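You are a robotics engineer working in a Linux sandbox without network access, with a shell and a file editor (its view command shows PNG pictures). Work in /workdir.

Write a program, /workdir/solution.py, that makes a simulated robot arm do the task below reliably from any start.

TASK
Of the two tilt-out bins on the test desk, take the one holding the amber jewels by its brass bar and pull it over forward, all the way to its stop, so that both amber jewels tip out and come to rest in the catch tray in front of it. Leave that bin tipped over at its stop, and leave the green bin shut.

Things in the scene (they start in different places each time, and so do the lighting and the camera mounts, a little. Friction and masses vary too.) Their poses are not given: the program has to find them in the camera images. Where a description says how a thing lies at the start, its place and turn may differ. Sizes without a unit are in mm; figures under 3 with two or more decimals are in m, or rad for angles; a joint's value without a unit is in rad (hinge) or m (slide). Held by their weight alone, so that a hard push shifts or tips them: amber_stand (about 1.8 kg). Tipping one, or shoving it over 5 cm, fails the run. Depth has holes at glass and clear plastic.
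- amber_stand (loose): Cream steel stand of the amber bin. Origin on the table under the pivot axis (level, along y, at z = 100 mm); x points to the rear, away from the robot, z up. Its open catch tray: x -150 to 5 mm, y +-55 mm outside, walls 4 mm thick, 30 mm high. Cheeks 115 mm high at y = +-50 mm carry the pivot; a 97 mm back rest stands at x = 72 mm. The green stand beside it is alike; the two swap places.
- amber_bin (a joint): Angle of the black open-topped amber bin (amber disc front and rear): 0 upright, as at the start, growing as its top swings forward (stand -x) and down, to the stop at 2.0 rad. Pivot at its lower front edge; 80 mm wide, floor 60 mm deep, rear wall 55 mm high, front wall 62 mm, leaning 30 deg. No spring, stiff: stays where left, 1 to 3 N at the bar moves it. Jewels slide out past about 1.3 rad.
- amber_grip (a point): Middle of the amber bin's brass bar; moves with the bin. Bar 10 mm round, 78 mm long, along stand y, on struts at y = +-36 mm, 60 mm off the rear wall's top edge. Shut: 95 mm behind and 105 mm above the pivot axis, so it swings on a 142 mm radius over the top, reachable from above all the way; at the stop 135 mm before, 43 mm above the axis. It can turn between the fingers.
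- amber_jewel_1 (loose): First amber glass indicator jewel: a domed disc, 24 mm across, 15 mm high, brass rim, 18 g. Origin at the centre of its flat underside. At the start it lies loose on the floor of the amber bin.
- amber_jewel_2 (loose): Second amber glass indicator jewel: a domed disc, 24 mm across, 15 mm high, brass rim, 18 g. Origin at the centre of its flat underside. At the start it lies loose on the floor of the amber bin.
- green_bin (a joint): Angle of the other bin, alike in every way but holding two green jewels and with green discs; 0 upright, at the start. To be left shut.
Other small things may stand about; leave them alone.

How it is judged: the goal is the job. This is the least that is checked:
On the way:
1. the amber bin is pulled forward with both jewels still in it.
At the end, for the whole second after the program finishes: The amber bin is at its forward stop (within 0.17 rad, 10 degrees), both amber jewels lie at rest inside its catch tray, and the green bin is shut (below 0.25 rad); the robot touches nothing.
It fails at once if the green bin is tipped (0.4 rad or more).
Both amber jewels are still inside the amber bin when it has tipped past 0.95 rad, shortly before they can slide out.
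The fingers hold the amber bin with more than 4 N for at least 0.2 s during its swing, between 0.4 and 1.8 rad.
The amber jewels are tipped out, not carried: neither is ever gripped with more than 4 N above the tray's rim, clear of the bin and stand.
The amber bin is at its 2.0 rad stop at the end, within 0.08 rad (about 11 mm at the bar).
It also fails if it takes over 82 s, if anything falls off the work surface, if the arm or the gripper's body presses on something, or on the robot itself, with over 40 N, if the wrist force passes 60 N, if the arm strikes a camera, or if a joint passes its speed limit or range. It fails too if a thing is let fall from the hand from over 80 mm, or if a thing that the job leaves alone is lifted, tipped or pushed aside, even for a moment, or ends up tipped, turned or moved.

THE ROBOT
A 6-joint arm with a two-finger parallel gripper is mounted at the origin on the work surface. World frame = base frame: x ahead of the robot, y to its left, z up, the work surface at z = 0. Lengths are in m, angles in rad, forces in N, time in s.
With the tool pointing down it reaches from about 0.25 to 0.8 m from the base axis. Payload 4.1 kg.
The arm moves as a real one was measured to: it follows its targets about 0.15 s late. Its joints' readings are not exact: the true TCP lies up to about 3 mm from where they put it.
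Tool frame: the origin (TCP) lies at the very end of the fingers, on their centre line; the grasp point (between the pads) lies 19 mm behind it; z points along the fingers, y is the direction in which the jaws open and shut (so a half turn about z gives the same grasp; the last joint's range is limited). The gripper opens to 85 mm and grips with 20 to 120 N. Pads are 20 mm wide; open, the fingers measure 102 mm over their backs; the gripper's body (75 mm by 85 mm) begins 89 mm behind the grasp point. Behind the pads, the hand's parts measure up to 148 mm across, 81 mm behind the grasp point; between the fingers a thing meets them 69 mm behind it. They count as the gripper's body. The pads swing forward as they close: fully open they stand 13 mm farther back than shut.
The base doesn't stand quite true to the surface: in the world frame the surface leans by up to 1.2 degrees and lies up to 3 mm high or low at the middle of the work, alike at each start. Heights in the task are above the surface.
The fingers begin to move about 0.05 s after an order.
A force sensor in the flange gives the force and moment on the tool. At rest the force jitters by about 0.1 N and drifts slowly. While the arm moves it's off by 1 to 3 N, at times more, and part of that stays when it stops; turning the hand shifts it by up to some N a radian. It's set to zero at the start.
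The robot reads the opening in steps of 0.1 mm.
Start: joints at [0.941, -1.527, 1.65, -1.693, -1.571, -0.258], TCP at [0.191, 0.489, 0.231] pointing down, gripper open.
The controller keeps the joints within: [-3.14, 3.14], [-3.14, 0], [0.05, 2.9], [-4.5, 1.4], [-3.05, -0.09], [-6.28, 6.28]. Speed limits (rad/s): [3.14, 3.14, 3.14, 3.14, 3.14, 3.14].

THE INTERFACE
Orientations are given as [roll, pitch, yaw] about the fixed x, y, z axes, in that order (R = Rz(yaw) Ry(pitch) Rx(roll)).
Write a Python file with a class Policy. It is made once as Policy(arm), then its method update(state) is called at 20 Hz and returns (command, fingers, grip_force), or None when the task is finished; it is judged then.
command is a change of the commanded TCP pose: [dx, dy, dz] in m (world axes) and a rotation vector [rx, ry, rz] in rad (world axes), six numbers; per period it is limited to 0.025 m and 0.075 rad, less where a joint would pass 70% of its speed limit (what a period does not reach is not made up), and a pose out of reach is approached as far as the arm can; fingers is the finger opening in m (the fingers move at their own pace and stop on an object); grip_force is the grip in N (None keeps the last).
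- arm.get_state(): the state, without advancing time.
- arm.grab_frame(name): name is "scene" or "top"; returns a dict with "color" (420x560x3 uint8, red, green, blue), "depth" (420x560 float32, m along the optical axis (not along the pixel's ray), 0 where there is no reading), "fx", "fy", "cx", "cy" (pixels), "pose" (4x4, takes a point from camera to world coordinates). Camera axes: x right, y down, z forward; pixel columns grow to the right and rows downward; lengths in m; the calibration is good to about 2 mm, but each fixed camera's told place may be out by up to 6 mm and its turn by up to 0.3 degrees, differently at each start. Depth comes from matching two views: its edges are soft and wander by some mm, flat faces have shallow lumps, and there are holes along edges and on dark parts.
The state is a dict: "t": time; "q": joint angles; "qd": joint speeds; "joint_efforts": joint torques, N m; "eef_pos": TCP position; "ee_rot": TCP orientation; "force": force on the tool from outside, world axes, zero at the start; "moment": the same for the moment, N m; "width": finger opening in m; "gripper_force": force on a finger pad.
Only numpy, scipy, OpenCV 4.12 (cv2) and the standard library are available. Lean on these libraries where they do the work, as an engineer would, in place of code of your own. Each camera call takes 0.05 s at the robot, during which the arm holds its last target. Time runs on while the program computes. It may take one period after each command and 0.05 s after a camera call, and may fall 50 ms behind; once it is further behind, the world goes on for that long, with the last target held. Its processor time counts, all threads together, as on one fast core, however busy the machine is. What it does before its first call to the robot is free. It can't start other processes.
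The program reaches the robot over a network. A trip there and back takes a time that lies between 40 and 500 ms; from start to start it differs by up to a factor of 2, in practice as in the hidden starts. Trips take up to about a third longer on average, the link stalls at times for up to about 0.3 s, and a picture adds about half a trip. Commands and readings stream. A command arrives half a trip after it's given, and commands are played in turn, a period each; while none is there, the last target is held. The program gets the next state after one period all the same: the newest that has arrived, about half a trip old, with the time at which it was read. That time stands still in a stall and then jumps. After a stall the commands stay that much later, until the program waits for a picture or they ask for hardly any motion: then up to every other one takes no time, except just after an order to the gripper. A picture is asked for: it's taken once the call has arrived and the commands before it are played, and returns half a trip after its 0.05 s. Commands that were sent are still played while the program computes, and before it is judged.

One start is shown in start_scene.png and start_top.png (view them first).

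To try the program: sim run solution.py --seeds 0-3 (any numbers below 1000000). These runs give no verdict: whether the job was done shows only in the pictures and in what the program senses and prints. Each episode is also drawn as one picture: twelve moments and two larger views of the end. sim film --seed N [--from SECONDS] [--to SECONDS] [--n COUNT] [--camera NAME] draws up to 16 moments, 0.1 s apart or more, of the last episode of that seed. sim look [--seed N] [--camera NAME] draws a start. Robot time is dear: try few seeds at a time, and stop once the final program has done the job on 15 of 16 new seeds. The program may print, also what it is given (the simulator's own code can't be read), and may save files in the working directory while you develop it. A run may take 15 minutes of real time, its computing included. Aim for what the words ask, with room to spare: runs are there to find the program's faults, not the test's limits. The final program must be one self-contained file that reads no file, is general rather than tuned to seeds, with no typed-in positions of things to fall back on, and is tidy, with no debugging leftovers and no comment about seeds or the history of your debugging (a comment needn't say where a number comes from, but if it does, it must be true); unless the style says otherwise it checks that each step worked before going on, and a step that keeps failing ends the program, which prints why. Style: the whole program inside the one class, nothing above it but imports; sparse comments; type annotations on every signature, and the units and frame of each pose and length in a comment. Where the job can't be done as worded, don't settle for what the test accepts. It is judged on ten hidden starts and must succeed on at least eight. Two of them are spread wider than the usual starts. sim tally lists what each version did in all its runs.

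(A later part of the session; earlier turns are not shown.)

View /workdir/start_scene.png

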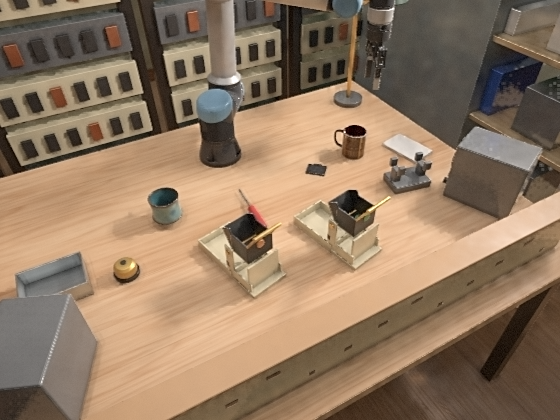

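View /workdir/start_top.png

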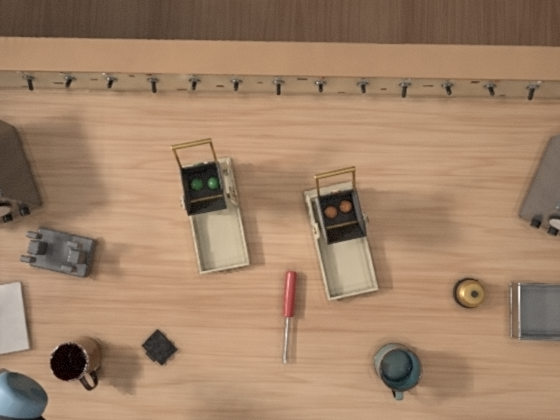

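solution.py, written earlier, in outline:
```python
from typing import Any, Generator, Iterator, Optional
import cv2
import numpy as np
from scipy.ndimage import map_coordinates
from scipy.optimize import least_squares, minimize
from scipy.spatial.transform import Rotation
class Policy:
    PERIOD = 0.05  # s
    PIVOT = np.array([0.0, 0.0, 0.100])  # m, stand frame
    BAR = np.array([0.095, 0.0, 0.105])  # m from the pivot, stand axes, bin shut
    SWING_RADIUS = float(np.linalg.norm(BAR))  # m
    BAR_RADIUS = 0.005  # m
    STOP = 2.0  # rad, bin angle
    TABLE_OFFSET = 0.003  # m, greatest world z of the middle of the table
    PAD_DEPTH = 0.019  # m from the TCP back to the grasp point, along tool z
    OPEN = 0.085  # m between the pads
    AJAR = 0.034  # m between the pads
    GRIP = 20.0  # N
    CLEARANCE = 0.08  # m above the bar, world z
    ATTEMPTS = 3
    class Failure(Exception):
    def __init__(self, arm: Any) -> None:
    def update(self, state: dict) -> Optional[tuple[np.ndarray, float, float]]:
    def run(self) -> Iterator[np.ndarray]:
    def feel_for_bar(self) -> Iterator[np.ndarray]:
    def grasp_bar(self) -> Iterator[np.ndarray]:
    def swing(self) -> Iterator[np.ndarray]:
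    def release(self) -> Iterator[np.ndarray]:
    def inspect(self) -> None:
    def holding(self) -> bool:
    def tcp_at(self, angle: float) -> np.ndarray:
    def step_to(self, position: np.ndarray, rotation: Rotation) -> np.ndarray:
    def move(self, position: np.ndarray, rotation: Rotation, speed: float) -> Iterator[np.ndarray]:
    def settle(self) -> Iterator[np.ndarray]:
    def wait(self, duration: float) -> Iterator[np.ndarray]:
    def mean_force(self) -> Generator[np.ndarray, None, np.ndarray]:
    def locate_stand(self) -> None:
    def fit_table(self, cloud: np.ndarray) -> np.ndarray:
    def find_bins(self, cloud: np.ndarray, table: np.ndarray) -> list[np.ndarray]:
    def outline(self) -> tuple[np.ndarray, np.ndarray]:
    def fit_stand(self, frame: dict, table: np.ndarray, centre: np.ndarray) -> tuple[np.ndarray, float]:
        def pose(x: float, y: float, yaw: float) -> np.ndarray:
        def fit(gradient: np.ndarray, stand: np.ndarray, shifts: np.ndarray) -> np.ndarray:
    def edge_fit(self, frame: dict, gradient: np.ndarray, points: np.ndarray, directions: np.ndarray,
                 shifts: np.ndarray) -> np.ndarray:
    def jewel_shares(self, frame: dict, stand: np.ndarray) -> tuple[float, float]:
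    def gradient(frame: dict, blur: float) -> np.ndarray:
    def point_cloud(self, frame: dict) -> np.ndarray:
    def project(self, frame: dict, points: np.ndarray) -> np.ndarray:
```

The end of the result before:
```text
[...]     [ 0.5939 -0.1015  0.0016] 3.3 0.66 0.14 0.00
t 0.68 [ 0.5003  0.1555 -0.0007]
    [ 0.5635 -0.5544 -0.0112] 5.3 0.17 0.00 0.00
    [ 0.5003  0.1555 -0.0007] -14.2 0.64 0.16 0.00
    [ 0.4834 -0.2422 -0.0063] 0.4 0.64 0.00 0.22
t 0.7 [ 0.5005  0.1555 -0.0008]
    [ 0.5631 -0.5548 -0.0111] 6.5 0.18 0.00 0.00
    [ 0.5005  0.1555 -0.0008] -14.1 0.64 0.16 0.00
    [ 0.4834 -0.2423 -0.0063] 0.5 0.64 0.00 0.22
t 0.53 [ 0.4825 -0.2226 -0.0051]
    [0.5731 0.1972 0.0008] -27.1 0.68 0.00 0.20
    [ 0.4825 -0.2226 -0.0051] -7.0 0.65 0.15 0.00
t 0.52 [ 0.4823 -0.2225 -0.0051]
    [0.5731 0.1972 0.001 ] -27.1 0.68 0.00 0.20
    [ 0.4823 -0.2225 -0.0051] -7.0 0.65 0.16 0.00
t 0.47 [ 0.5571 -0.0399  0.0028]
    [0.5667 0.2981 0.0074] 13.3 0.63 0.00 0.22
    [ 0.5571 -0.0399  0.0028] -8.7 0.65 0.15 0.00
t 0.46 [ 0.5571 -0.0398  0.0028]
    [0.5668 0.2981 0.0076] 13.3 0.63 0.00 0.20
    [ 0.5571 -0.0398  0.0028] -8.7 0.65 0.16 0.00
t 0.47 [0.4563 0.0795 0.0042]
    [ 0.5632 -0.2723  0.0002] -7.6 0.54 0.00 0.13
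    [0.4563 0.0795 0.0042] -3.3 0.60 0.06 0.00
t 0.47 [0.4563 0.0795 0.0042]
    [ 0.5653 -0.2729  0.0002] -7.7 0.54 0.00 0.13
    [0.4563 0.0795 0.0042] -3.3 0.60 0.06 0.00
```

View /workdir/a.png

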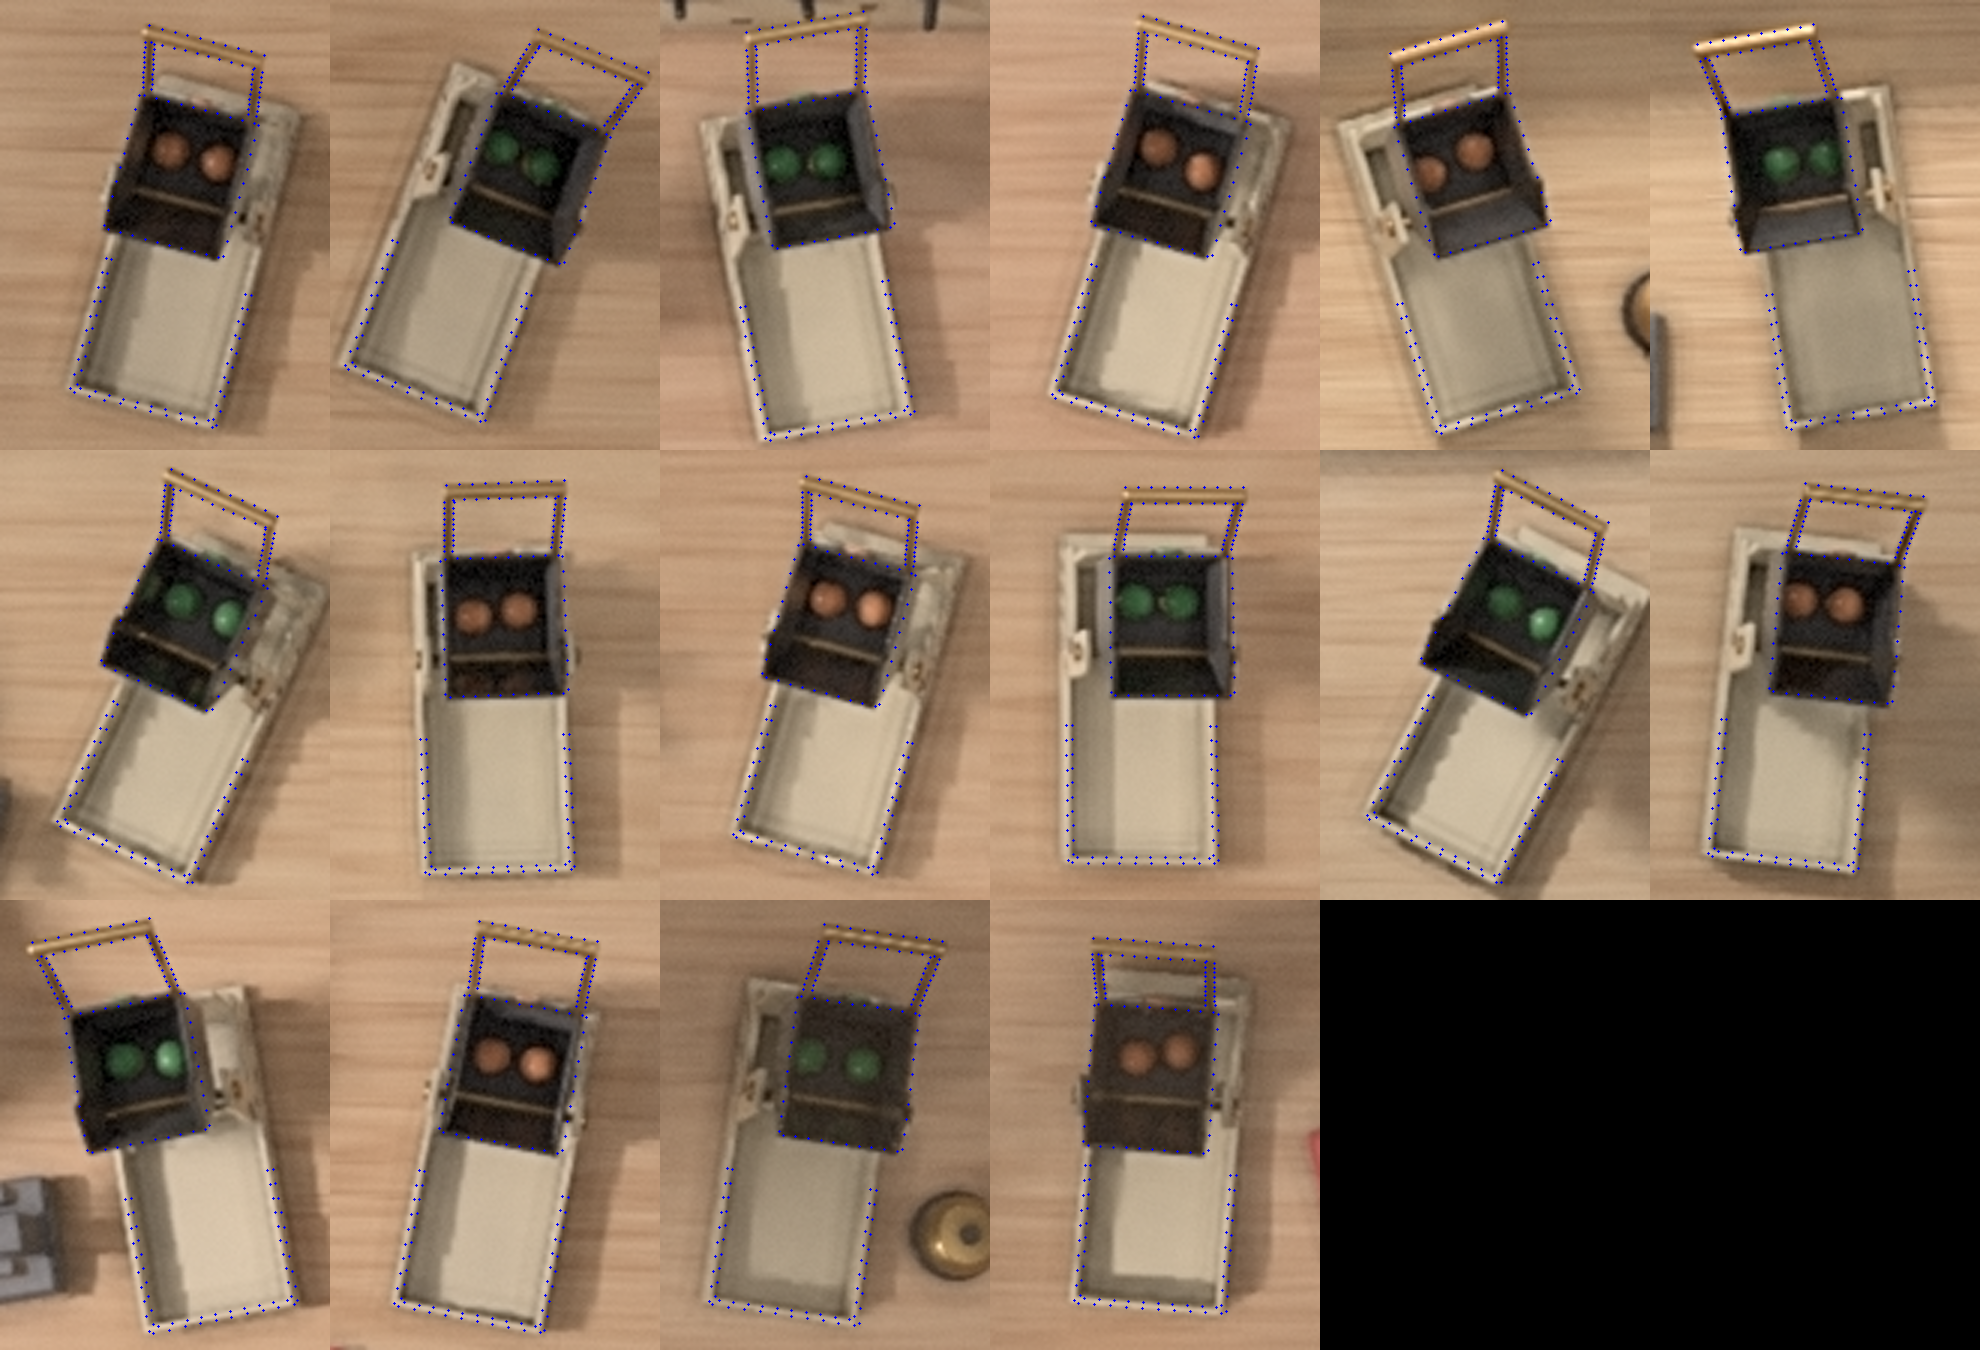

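```bash
cd /workdir; cat > wrap.txt <<'E'

import pickle, time
_P=Policy
class Policy(_P):
    def __init__(s,arm):
        s.log=[];s.frames=[]
        class W:
            def get_state(w): return arm.get_state()
            def grab_frame(w,n):
                f=arm.grab_frame(n);s.frames.append((n,f));return f
        super().__init__(W())
    def update(s,st):
        r=super().update(st)
        g=s.steps;names=[]
        while getattr(g,'gi_yieldfrom',None) is not None: g=g.gi_yieldfrom;names.append(g.__name__)
        s.log.append((st,s.position.copy(),s.angle,s.fingers,'/'.join(names)))
        if r is None:
            if len(s.frames)<2:
                for n in('top','scene'): s.arm.grab_frame(n)
            fn='/workdir/data/r_%d.pkl'%time.time_ns();print(fn)
            pickle.dump(dict(log=s.log,frames=s.frames,stand=s.stand),open(fn,'wb'))
        return r
E
cat > lg.py <<'E'
import pickle,glob,sys,numpy as np
np.set_printoptions(precision=1,suppress=True,linewidth=200,floatmode='fixed')
d=pickle.load(open(sorted(glob.glob('data/r_*'))[int(sys.argv[1])],'rb'));S=d['stand'];R=S[:3,:3]
for i,(st,p,a,f,n) in enumerate(d['log']):
    if i%(3 if n=='feel_for_bar' or (a>1.95 and 'move' not in n) else 8)==0: print('%.2f'%st['t'],n,'a%.3f'%a,(st['eef_pos']-S[:3,3])@R*1e3,'F',st['force']@R,'w%.1f/%.1f g%.1f'%(st['width']*1e3,f*1e3,st['gripper_force']))
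E
cat solution.py wrap.txt > dev.py; sim run dev.py --seeds 0; python3 lg.py -1; ls pics
```

```text
seed 0: ran (51.98 s, 0.67 s of it while the program computed)
  peaks (forces smoothed over 0.04 s; joint_speed as a share of its limit): {'wrist_N': 17.56, 'joint_speed': 0.22}
  printed:
    offset -0.005576999999999999 nudge 0.0049125 13.5667
    end 2.1212073474798623 [-0.00947714  0.00333738  0.01418029] 3.3922663258042687 41.725
    /workdir/data/r_1799188684469732989.pkl
seed 0 drawn, picture: /workdir/pics/film_9_0.png
1 run
0.00 feel_for_bar/move a0.000 [-493.0  265.9  219.0] F [0.0 0.0 0.0] w85.4/85.0 g0.0
1.48 feel_for_bar/move a0.000 [-493.0  265.9  219.0] F [-0.1 -0.1  0.1] w85.4/85.0 g0.0
1.93 feel_for_bar/move a0.000 [-493.2  266.6  249.4] F [0.7 0.7 0.2] w85.0/85.0 g0.0
2.31 feel_for_bar/move a0.000 [-482.0  261.2  257.8] F [-0.9  0.9  0.3] w85.0/85.0 g0.0
2.67 feel_for_bar/move a0.000 [-439.8  241.9  258.5] F [-0.7  0.8 -0.4] w85.0/85.0 g0.0
3.12 feel_for_bar/move a0.000 [-353.7  202.4  259.7] F [ 0.8 -0.2 -0.6] w85.0/85.0 g0.0
3.51 feel_for_bar/move a0.000 [-270.5  164.3  260.9] F [-0.3  0.8 -1.0] w85.0/85.0 g0.0
3.91 feel_for_bar/move a0.000 [-163.8  115.1  262.5] F [-0.1  0.6 -0.7] w85.0/85.0 g0.0
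4.28 feel_for_bar/move a0.000 [-70.6  72.0 263.9] F [-0.5  0.2  0.7] w85.0/85.0 g0.0
4.67 feel_for_bar/move a0.000 [ 11.2  34.0 265.1] F [-0.5 -0.7 -0.7] w85.0/85.0 g0.0
5.11 feel_for_bar/settle a0.000 [ 68.3   7.4 265.8] F [-1.5 -0.4 -0.4] w85.0/85.0 g0.0
5.53 feel_for_bar/settle a0.000 [ 81.8   1.2 266.0] F [-1.0 -0.2 -0.0] w85.0/85.0 g0.0
5.92 feel_for_bar/move a0.000 [ 81.9   1.1 266.0] F [-1.0  0.3 -0.0] w85.0/85.0 g0.0
6.33 feel_for_bar/move a0.000 [ 81.9   1.1 265.3] F [-1.0  0.1  0.2] w85.0/85.0 g0.0
6.70 feel_for_bar/move a0.000 [ 82.0   1.0 256.5] F [-0.2  0.4  0.7] w85.0/85.0 g0.0
7.06 feel_for_bar/move a0.000 [ 82.2   0.7 239.3] F [-0.9 -0.0  0.7] w85.0/85.0 g0.0
7.53 feel_for_bar/move a0.000 [ 82.4   0.4 211.6] F [-0.6  0.5  0.4] w85.0/85.0 g0.0
7.92 feel_for_bar/settle a0.000 [ 82.5   0.1 193.8] F [-1.0  0.9  0.6] w85.0/85.0 g0.0
8.32 feel_for_bar/settle a0.000 [ 82.6   0.0 186.2] F [-0.7 -0.6  0.7] w85.0/85.0 g0.0
8.73 feel_for_bar/mean_force a0.000 [ 82.6   0.0 186.0] F [-0.7 -0.1  0.8] w85.0/85.0 g0.0
8.78 feel_for_bar a0.000 [ 82.6   0.0 186.0] F [-0.8  0.0  0.6] w85.0/84.2 g0.0
8.93 feel_for_bar a0.000 [ 82.6   0.0 186.0] F [-0.9 -0.2  0.9] w85.0/82.0 g0.0
9.01 feel_for_bar a0.000 [ 82.6  -0.0 186.0] F [-0.9 -0.1  0.7] w85.0/79.8 g0.0
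9.21 feel_for_bar a0.000 [ 82.6   0.0 186.0] F [-1.0 -0.3  0.7] w85.0/77.5 g0.0
9.38 feel_for_bar a0.000 [ 82.6  -0.0 186.0] F [-0.6 -0.0  0.8] w82.4/75.2 g0.0
9.52 feel_for_bar a0.000 [ 82.6   0.0 186.0] F [-0.8 -0.3  0.6] w80.6/73.0 g0.0
9.64 feel_for_bar a0.000 [ 82.6   0.0 186.0] F [-0.6 -0.3  0.6] w78.5/70.8 g0.0
9.80 feel_for_bar a0.000 [ 82.6   0.0 186.0] F [-0.9 -0.0  0.5] w76.8/68.5 g0.0
9.91 feel_for_bar a0.000 [ 82.6  -0.0 186.0] F [-0.9 -0.4  0.7] w75.3/66.2 g0.0
10.13 feel_for_bar a0.000 [ 82.6   0.0 186.0] F [-0.6 -0.4  0.7] w71.7/64.0 g0.0
10.27 feel_for_bar a0.000 [ 82.6  -0.0 186.0] F [-0.9 -0.0  0.6] w69.7/61.7 g0.0
10.43 feel_for_bar a0.000 [ 82.6   0.0 186.0] F [-0.6 -0.3  0.7] w67.2/59.5 g0.0
10.57 feel_for_bar a0.000 [ 82.6   0.0 186.0] F [-1.0 -0.3  0.7] w65.0/57.2 g0.0
10.72 feel_for_bar a0.000 [ 82.6  -0.0 186.0] F [-0.8 -0.2  0.8] w62.9/55.0 g0.0
10.88 feel_for_bar a0.000 [ 82.6   0.0 186.0] F [-0.8 -0.2  0.7] w60.5/52.7 g0.0
11.03 feel_for_bar a0.000 [ 82.6   0.0 186.0] F [-1.0 -0.1  0.8] w58.3/50.5 g0.0
11.16 feel_for_bar a0.000 [ 82.6   0.0 186.0] F [-1.0 -0.3  0.8] w56.5/48.2 g0.0
11.30 feel_for_bar a0.000 [ 82.6  -0.0 186.0] F [-0.8 -0.2  0.8] w54.2/46.0 g0.0
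11.47 feel_for_bar a0.000 [ 82.6   0.0 186.0] F [-0.9 -0.3  0.5] w51.5/43.7 g0.0
11.61 feel_for_bar a0.000 [ 82.6   0.0 186.0] F [-1.0 -0.4  0.6] w50.0/41.5 g0.0
11.74 feel_for_bar a0.000 [ 82.6   0.0 186.0] F [-0.9 -0.2  0.6] w48.2/39.2 g0.0
11.93 feel_for_bar a0.000 [ 82.6   0.0 186.0] F [-1.1 -0.4  0.8] w45.3/37.0 g0.0
12.05 feel_for_bar a0.000 [ 82.6  -0.0 186.0] F [-1.0 -0.3  0.6] w43.5/34.7 g0.0
12.21 feel_for_bar a0.000 [ 82.6   0.0 186.0] F [-1.1 -0.3  0.8] w41.0/32.5 g0.0
12.37 feel_for_bar a0.000 [ 82.6   0.0 186.0] F [-0.6 -0.2  0.7] w38.6/30.2 g0.0
12.53 feel_for_bar a0.000 [ 82.6   0.0 186.0] F [-0.8 -0.0  0.7] w36.3/28.0 g0.0
12.68 feel_for_bar a0.000 [ 82.9  -0.0 186.2] F [2.2 0.1 1.0] w34.1/25.7 g1.5
13.12 feel_for_bar/wait a0.000 [ 83.3  -0.1 186.7] F [ 4.3 -0.1  4.1] w27.5/25.0 g2.4
13.52 feel_for_bar/wait a0.000 [ 83.2  -0.1 186.7] F [ 3.3 -0.2  4.2] w25.0/25.0 g2.0
13.93 grasp_bar/settle a0.046 [ 83.2  -0.1 186.7] F [ 3.5 -0.5  4.3] w25.0/34.0 g2.0
14.23 grasp_bar/settle a0.046 [ 84.3   0.0 187.0] F [-1.4 -0.2  0.1] w34.1/34.0 g0.0
14.71 grasp_bar/mean_force a0.046 [ 90.1   0.0 190.2] F [-0.9 -0.2 -0.2] w34.1/34.0 g0.0
15.13 grasp_bar a0.046 [ 90.1   0.0 190.2] F [-1.0 -0.0 -0.1] w34.1/31.0 g0.0
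15.49 grasp_bar a0.046 [ 90.1   0.0 190.2] F [-1.0 -0.2 -0.4] w34.1/19.0 g0.0
15.91 grasp_bar a0.046 [ 90.1   0.0 190.2] F [-1.2  0.0 -0.3] w22.1/7.0 g0.0
16.28 grasp_bar/wait a0.046 [ 90.1   0.0 190.2] F [-0.3 -0.1 -0.5] w11.7/0.0 g0.5
16.68 grasp_bar/wait a0.046 [ 90.5  -0.0 190.6] F [2.0 0.2 1.5] w8.1/0.0 g20.5
17.12 grasp_bar/wait a0.046 [ 90.5   0.0 190.6] F [2.0 0.2 1.5] w8.1/0.0 g20.5
17.52 swing a0.060 [ 90.5  -0.0 190.6] F [1.8 0.2 1.6] w8.1/0.0 g20.5
17.88 swing a0.106 [ 90.3   0.0 190.8] F [2.5 0.6 0.8] w8.1/0.0 g20.4
18.30 swing a0.170 [ 87.4   0.1 193.2] F [4.1 0.5 0.7] w8.1/0.0 g20.4
18.73 swing a0.234 [ 80.5  -0.0 198.0] F [ 2.9  0.1 -0.5] w8.1/0.0 g20.3
19.07 swing a0.298 [ 74.2  -0.0 202.2] F [ 4.1 -0.4  0.2] w8.1/0.0 g20.3
19.49 swing a0.362 [ 66.0  -0.0 206.9] F [4.0 0.0 0.4] w8.1/0.0 g20.2
19.84 swing a0.426 [ 58.9  -0.0 210.4] F [3.5 0.1 0.7] w8.1/0.0 g20.1
20.32 swing a0.490 [ 49.0  -0.0 214.6] F [4.2 0.1 2.2] w8.1/0.0 g20.1
20.70 swing a0.554 [ 40.9  -0.0 217.5] F [4.3 0.3 2.7] w8.1/0.0 g20.1
21.10 swing a0.618 [ 32.4  -0.0 219.9] F [4.4 0.2 5.5] w8.1/0.0 g20.2
21.50 swing a0.682 [ 23.8   0.0 221.9] F [4.8 0.3 6.7] w8.1/0.0 g20.3
21.86 swing a0.746 [ 16.0   0.1 223.6] F [ 5.6 -0.3 11.2] w8.1/0.0 g20.7
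22.15 swing a0.810 [  9.5   0.1 224.6] F [ 5.1  0.1 13.7] w8.1/0.0 g21.1
22.73 swing a0.874 [ -1.5   0.1 225.7] F [ 4.4 -0.3 16.7] w8.1/0.0 g21.4
23.10 swing a0.937 [ -9.8   0.2 226.1] F [ 2.8 -0.1 17.5] w8.1/0.0 g21.6
23.48 swing a0.993 [-18.6   0.2 225.9] F [ 1.9  0.3 17.0] w8.1/0.0 g21.7
23.93 swing a1.043 [-28.8   0.2 225.2] F [ 1.2  0.5 14.5] w8.1/0.0 g21.6
24.27 swing a1.088 [-35.6   0.3 224.2] F [ 0.7  0.6 12.9] w8.1/0.0 g21.5
24.72 swing a1.128 [-43.7   0.3 222.7] F [-0.3  0.6  9.6] w8.1/0.0 g21.4
25.13 swing a1.168 [-50.1   0.3 221.1] F [0.4 1.0 7.8] w8.1/0.0 g21.3
25.50 swing a1.208 [-55.2   0.3 219.5] F [-0.0  1.0  8.0] w8.1/0.0 g21.4
25.78 swing a1.248 [-59.0   0.4 218.2] F [-0.6  0.9  9.5] w8.1/0.0 g21.5
26.32 swing a1.288 [-66.0   0.4 215.4] F [-2.5 -0.3 11.8] w8.1/0.0 g21.9
26.73 swing a1.328 [-71.3   0.5 213.1] F [-3.2 -0.4 12.0] w8.1/0.0 g22.0
27.12 swing a1.368 [-76.5   0.5 210.6] F [-3.3 -0.0 11.6] w8.1/0.0 g22.1
27.48 swing a1.408 [-81.1   0.5 208.2] F [-3.1  0.7 10.0] w8.1/0.0 g22.0
27.93 swing a1.448 [-86.7   0.5 205.0] F [-2.2  0.7  7.8] w8.1/0.0 g21.9
28.32 swing a1.488 [-91.4   0.5 202.0] F [-2.6  1.1  7.7] w8.1/0.0 g21.9
28.68 swing a1.528 [-95.6   0.6 199.0] F [-3.5  0.7  9.5] w8.1/0.0 g22.1
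29.12 swing a1.568 [-100.4    0.6  195.3] F [-6.2 -0.2 12.3] w8.1/0.0 g22.5
29.52 swing a1.608 [-104.7    0.7  191.6] F [-7.1  0.2 11.2] w8.1/0.0 g22.5
29.92 swing a1.648 [-109.0    0.6  187.8] F [-6.1  0.6  9.6] w8.1/0.0 g22.5
30.32 swing a1.688 [-113.3    0.7  183.8] F [-4.0  0.6  7.2] w8.1/0.0 g22.3
30.73 swing a1.728 [-117.4    0.7  179.6] F [-3.8  0.9  6.7] w8.1/0.0 g22.3
31.06 swing a1.768 [-120.5    0.7  176.1] F [-4.4  0.5  6.9] w8.1/0.0 g22.4
31.52 swing a1.808 [-124.4    0.7  170.9] F [-5.6  0.1  7.3] w8.1/0.0 g22.5
31.82 swing a1.842 [-126.9    0.7  167.4] F [-5.9  0.3  7.8] w8.1/0.0 g22.7
32.32 swing a1.869 [-130.8    0.7  161.5] F [-5.4  0.1  6.2] w8.1/0.0 g22.7
32.67 swing a1.889 [-133.1    0.7  157.8] F [-5.2 -0.2  6.2] w8.1/0.0 g22.7
33.12 swing a1.905 [-135.3    0.8  154.2] F [-5.7  0.5  6.6] w8.1/0.0 g22.8
33.43 swing a1.917 [-136.5    0.8  152.1] F [-4.6  0.2  6.0] w8.1/0.0 g22.7
33.92 swing a1.927 [-137.9    0.8  149.7] F [-4.4  0.4  5.5] w8.1/0.0 g22.7
34.23 swing a1.937 [-138.6    0.8  148.5] F [-3.7  0.3  4.8] w8.1/0.0 g22.7
34.71 swing a1.947 [-139.4    0.8  147.0] F [-3.1  0.3  4.8] w8.1/0.0 g22.7
34.84 swing a1.951 [-139.6    0.8  146.6] F [-3.2  0.3  4.7] w8.1/0.0 g22.7
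35.00 swing a1.955 [-139.9    0.8  146.0] F [-3.0  0.3  4.0] w8.1/0.0 g22.7
35.16 swing a1.959 [-140.1    0.8  145.5] F [-2.9  0.1  4.2] w8.1/0.0 g22.7
35.33 swing a1.962 [-140.4    0.8  145.0] F [-4.0  0.1  4.7] w8.1/0.0 g22.8
35.48 swing a1.966 [-140.6    0.8  144.5] F [-4.3  0.0  4.3] w8.1/0.0 g22.8
35.63 swing a1.970 [-140.9    0.8  144.0] F [-4.3 -0.3  4.7] w8.1/0.0 g22.8
35.77 swing a1.974 [-141.1    0.8  143.5] F [-4.8 -0.0  5.0] w8.1/0.0 g22.8
35.92 swing a1.977 [-141.3    0.8  143.0] F [-5.5 -0.2  5.3] w8.1/0.0 g22.8
36.03 swing a1.981 [-141.5    0.8  142.6] F [-5.6 -0.2  5.6] w8.1/0.0 g22.9
36.23 swing a1.985 [-141.8    0.8  142.0] F [-5.4  0.0  5.6] w8.1/0.0 g22.9
36.31 swing a1.989 [-141.9    0.8  141.7] F [-5.6 -0.2  5.7] w8.1/0.0 g22.9
36.53 swing a1.992 [-142.2    0.8  141.0] F [-4.9  0.2  5.0] w8.1/0.0 g22.9
36.63 swing a1.996 [-142.4    0.8  140.7] F [-5.5  0.1  5.3] w8.1/0.0 g22.9
36.83 swing a2.000 [-142.7    0.8  140.1] F [-4.9  0.3  5.2] w8.1/0.0 g22.9
36.97 swing a2.004 [-142.9    0.8  139.6] F [-4.7  0.2  5.0] w8.1/0.0 g22.9
37.10 swing a2.007 [-143.1    0.8  139.2] F [-3.7  0.1  4.6] w8.1/0.0 g22.8
37.24 swing a2.011 [-143.3    0.8  138.8] F [-4.0 -0.0  4.4] w8.1/0.0 g22.8
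37.38 swing a2.015 [-143.5    0.8  138.3] F [-3.2  0.1  4.6] w8.1/0.0 g22.8
37.58 swing a2.019 [-143.8    0.8  137.7] F [-3.3 -0.0  4.4] w8.1/0.0 g22.8
37.72 swing a2.022 [-144.0    0.8  137.3] F [-3.4 -0.1  4.4] w8.1/0.0 g22.8
37.88 swing a2.026 [-144.2    0.8  136.7] F [-3.4 -0.0  4.4] w8.1/0.0 g22.9
38.03 swing a2.030 [-144.4    0.8  136.2] F [-3.9  0.3  4.2] w8.1/0.0 g22.9
38.16 swing a2.034 [-144.6    0.8  135.8] F [-4.0 -0.1  4.4] w8.1/0.0 g22.9
38.32 swing a2.037 [-144.8    0.8  135.2] F [-4.1  0.3  4.4] w8.1/0.0 g22.9
38.43 swing a2.041 [-145.0    0.8  134.8] F [-4.3 -0.3  4.9] w8.1/0.0 g22.9
38.58 swing a2.045 [-145.1    0.8  134.3] F [-4.9  0.1  5.0] w8.1/0.0 g23.0
38.76 swing a2.049 [-145.4    0.8  133.7] F [-4.9 -0.0  4.8] w8.1/0.0 g23.0
38.92 swing a2.052 [-145.6    0.8  133.1] F [-5.5  0.0  4.9] w8.1/0.0 g23.0
39.07 swing a2.056 [-145.8    0.8  132.6] F [-5.0  0.4  4.7] w8.1/0.0 g23.0
39.23 swing a2.060 [-145.9    0.8  132.1] F [-5.8  0.4  4.7] w8.1/0.0 g23.0
39.33 swing a2.064 [-146.0    0.8  131.8] F [-5.3  0.5  4.6] w8.1/0.0 g23.0
39.52 swing a2.067 [-146.3    0.8  131.2] F [-5.5  0.4  4.4] w8.1/0.0 g23.0
39.61 swing a2.071 [-146.4    0.8  130.8] F [-4.9  0.7  4.7] w8.1/0.0 g23.0
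39.81 swing a2.075 [-146.6    0.8  130.2] F [-4.9  0.1  4.6] w8.1/0.0 g23.0
39.94 swing a2.079 [-146.8    0.8  129.7] F [-4.4  0.6  4.1] w8.1/0.0 g23.0
40.12 swing a2.082 [-147.0    0.8  129.2] F [-4.6  0.1  4.1] w8.1/0.0 g23.0
40.25 swing a2.086 [-147.2    0.8  128.7] F [-4.5 -0.0  4.2] w8.1/0.0 g23.0
40.33 swing a2.090 [-147.3    0.8  128.5] F [-4.2  0.1  4.0] w8.1/0.0 g23.0
40.57 swing a2.094 [-147.5    0.8  127.7] F [-4.2  0.3  4.1] w8.1/0.0 g23.0
40.72 swing a2.097 [-147.7    0.8  127.2] F [-4.6  0.1  4.3] w8.1/0.0 g23.0
40.84 swing a2.101 [-147.9    0.8  126.7] F [-5.1  0.2  4.4] w8.1/0.0 g23.0
40.97 swing a2.105 [-148.0    0.8  126.3] F [-5.0  0.1  4.4] w8.1/0.0 g23.0
41.14 swing a2.109 [-148.2    0.8  125.7] F [-5.1  0.1  4.2] w8.1/0.0 g23.0
41.33 swing a2.112 [-148.4    0.8  125.0] F [-5.1  0.1  4.4] w8.1/0.0 g23.1
41.48 swing a2.116 [-148.6    0.8  124.5] F [-5.3  0.5  4.3] w8.1/0.0 g23.1
41.61 swing a2.120 [-148.7    0.8  124.1] F [-5.0  0.2  4.2] w8.1/0.0 g23.1
41.77 swing/wait a2.121 [-148.9    0.8  123.5] F [-5.4 -0.0  4.1] w8.1/0.0 g23.1
41.93 swing/wait a2.121 [-149.1    0.8  123.0] F [-5.4 -0.1  4.5] w8.1/0.0 g23.1
42.08 swing/wait a2.121 [-149.2    0.8  122.5] F [-5.6  0.1  4.2] w8.1/0.0 g23.1
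42.22 swing/wait a2.121 [-149.3    0.8  122.0] F [-5.0  0.2  3.9] w8.1/0.0 g23.1
42.38 swing/wait a2.121 [-149.5    0.8  121.5] F [-4.9 -0.4  4.2] w8.1/0.0 g23.1
42.52 swing/wait a2.121 [-149.6    0.8  121.3] F [-5.2 -0.3  4.2] w8.1/0.0 g23.1
42.64 swing/wait a2.121 [-149.6    0.8  121.2] F [-5.2 -0.5  4.0] w8.1/0.0 g23.1
42.83 release/wait a2.121 [-149.6    0.8  121.2] F [-4.9 -0.3  4.3] w8.1/34.0 g23.1
42.98 release/wait a2.121 [-149.6    0.8  121.2] F [-5.2 -0.4  4.3] w8.1/34.0 g23.1
43.12 release/wait a2.121 [-149.6    0.8  121.2] F [-5.2 -0.1  4.2] w8.1/34.0 g23.1
43.27 release/wait a2.121 [-149.5    0.8  121.2] F [-0.5  0.1  0.5] w14.1/34.0 g0.0
43.43 release/wait a2.121 [-149.3    0.8  121.2] F [-0.5  0.5  0.4] w33.9/34.0 g0.0
43.58 release/wait a2.121 [-149.3    0.8  121.1] F [-0.6 -0.0  0.5] w34.1/34.0 g0.0
43.88 release/move a2.121 [-149.3    0.8  121.1] F [-0.5  0.1  0.5] w34.1/34.0 g0.0
44.32 release/move a2.121 [-149.4    0.8  121.2] F [-0.7  0.2  0.3] w34.1/34.0 g0.0
44.73 release/move a2.121 [-149.4    0.9  131.5] F [-0.5 -0.1 -1.0] w34.1/34.0 g0.0
45.12 release/move a2.121 [-149.6    1.3  158.6] F [-0.7 -0.4 -0.3] w34.1/34.0 g0.0
45.51 release/move a2.121 [-149.8    1.8  194.3] F [-0.7 -0.5 -0.3] w34.1/34.0 g0.0
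45.93 release/move a2.121 [-150.2    2.3  233.9] F [-1.1  0.4 -0.5] w34.1/34.0 g0.0
46.32 release/move a2.121 [-150.4    2.7  260.2] F [-0.7 -0.3 -0.5] w34.1/34.0 g0.0
46.67 release/move a2.121 [-150.6    2.8  270.5] F [-0.8  0.1  0.1] w34.1/34.0 g0.0
47.11 release/move a2.121 [-174.1   21.1  272.2] F [-0.7 -0.8  0.4] w34.1/34.0 g0.0
47.52 release/move a2.121 [-241.5   73.4  275.6] F [-0.1 -0.2 -1.1] w34.1/34.0 g0.0
47.85 release/move a2.121 [-313.8  129.3  279.1] F [ 0.6  0.0 -0.1] w34.1/34.0 g0.0
48.33 release/move a2.121 [-420.2  210.9  284.3] F [0.3 0.2 0.8] w34.1/34.0 g0.0
48.49 release/settle a2.121 [-448.0  232.1  285.6] F [-1.2  0.5  0.5] w34.1/34.0 g0.0
48.67 release/settle a2.121 [-472.9  251.1  286.8] F [-0.0 -0.5  0.2] w34.1/34.0 g0.0
48.82 release/settle a2.121 [-485.7  260.8  287.4] F [-1.0 -0.2 -0.2] w34.1/34.0 g0.0
48.95 release/settle a2.121 [-492.2  265.7  287.7] F [-0.1  0.2 -0.1] w34.1/34.0 g0.0
49.08 release/settle a2.121 [-494.1  267.2  287.8] F [-0.4 -0.4  0.3] w34.1/34.0 g0.0
film_9_0.png
```

View /workdir/pics/film_9_0.png

```bash
cd /workdir; cat > ev.py <<'E'
import pickle,glob,sys,numpy as np,cv2
from solution import Policy
p=Policy.__new__(Policy);T=[]
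for fn in sorted(glob.glob('data/r_*'))[-int(sys.argv[1]):]:
    d=pickle.load(open(fn,'rb'));F=dict(d['frames'])
    for f in (F['top'],F.get('scene',F['top'])):
        uv=p.project(f,p.transform(d['stand'],np.array([-.04,0,.06])))
        T.append(cv2.resize(cv2.getRectSubPix(f['color'][...,::-1].copy(),(150,140),tuple(np.round(uv)+.5)),None,fx=3,fy=3,interpolation=cv2.INTER_CUBIC))
T+=[T[0]*0]*(-len(T)%4)
cv2.imwrite('a.png',np.vstack([np.hstack(T[i:i+4]) for i in range(0,len(T),4)]))
E
python3 ev.py 1
```

View /workdir/a.png

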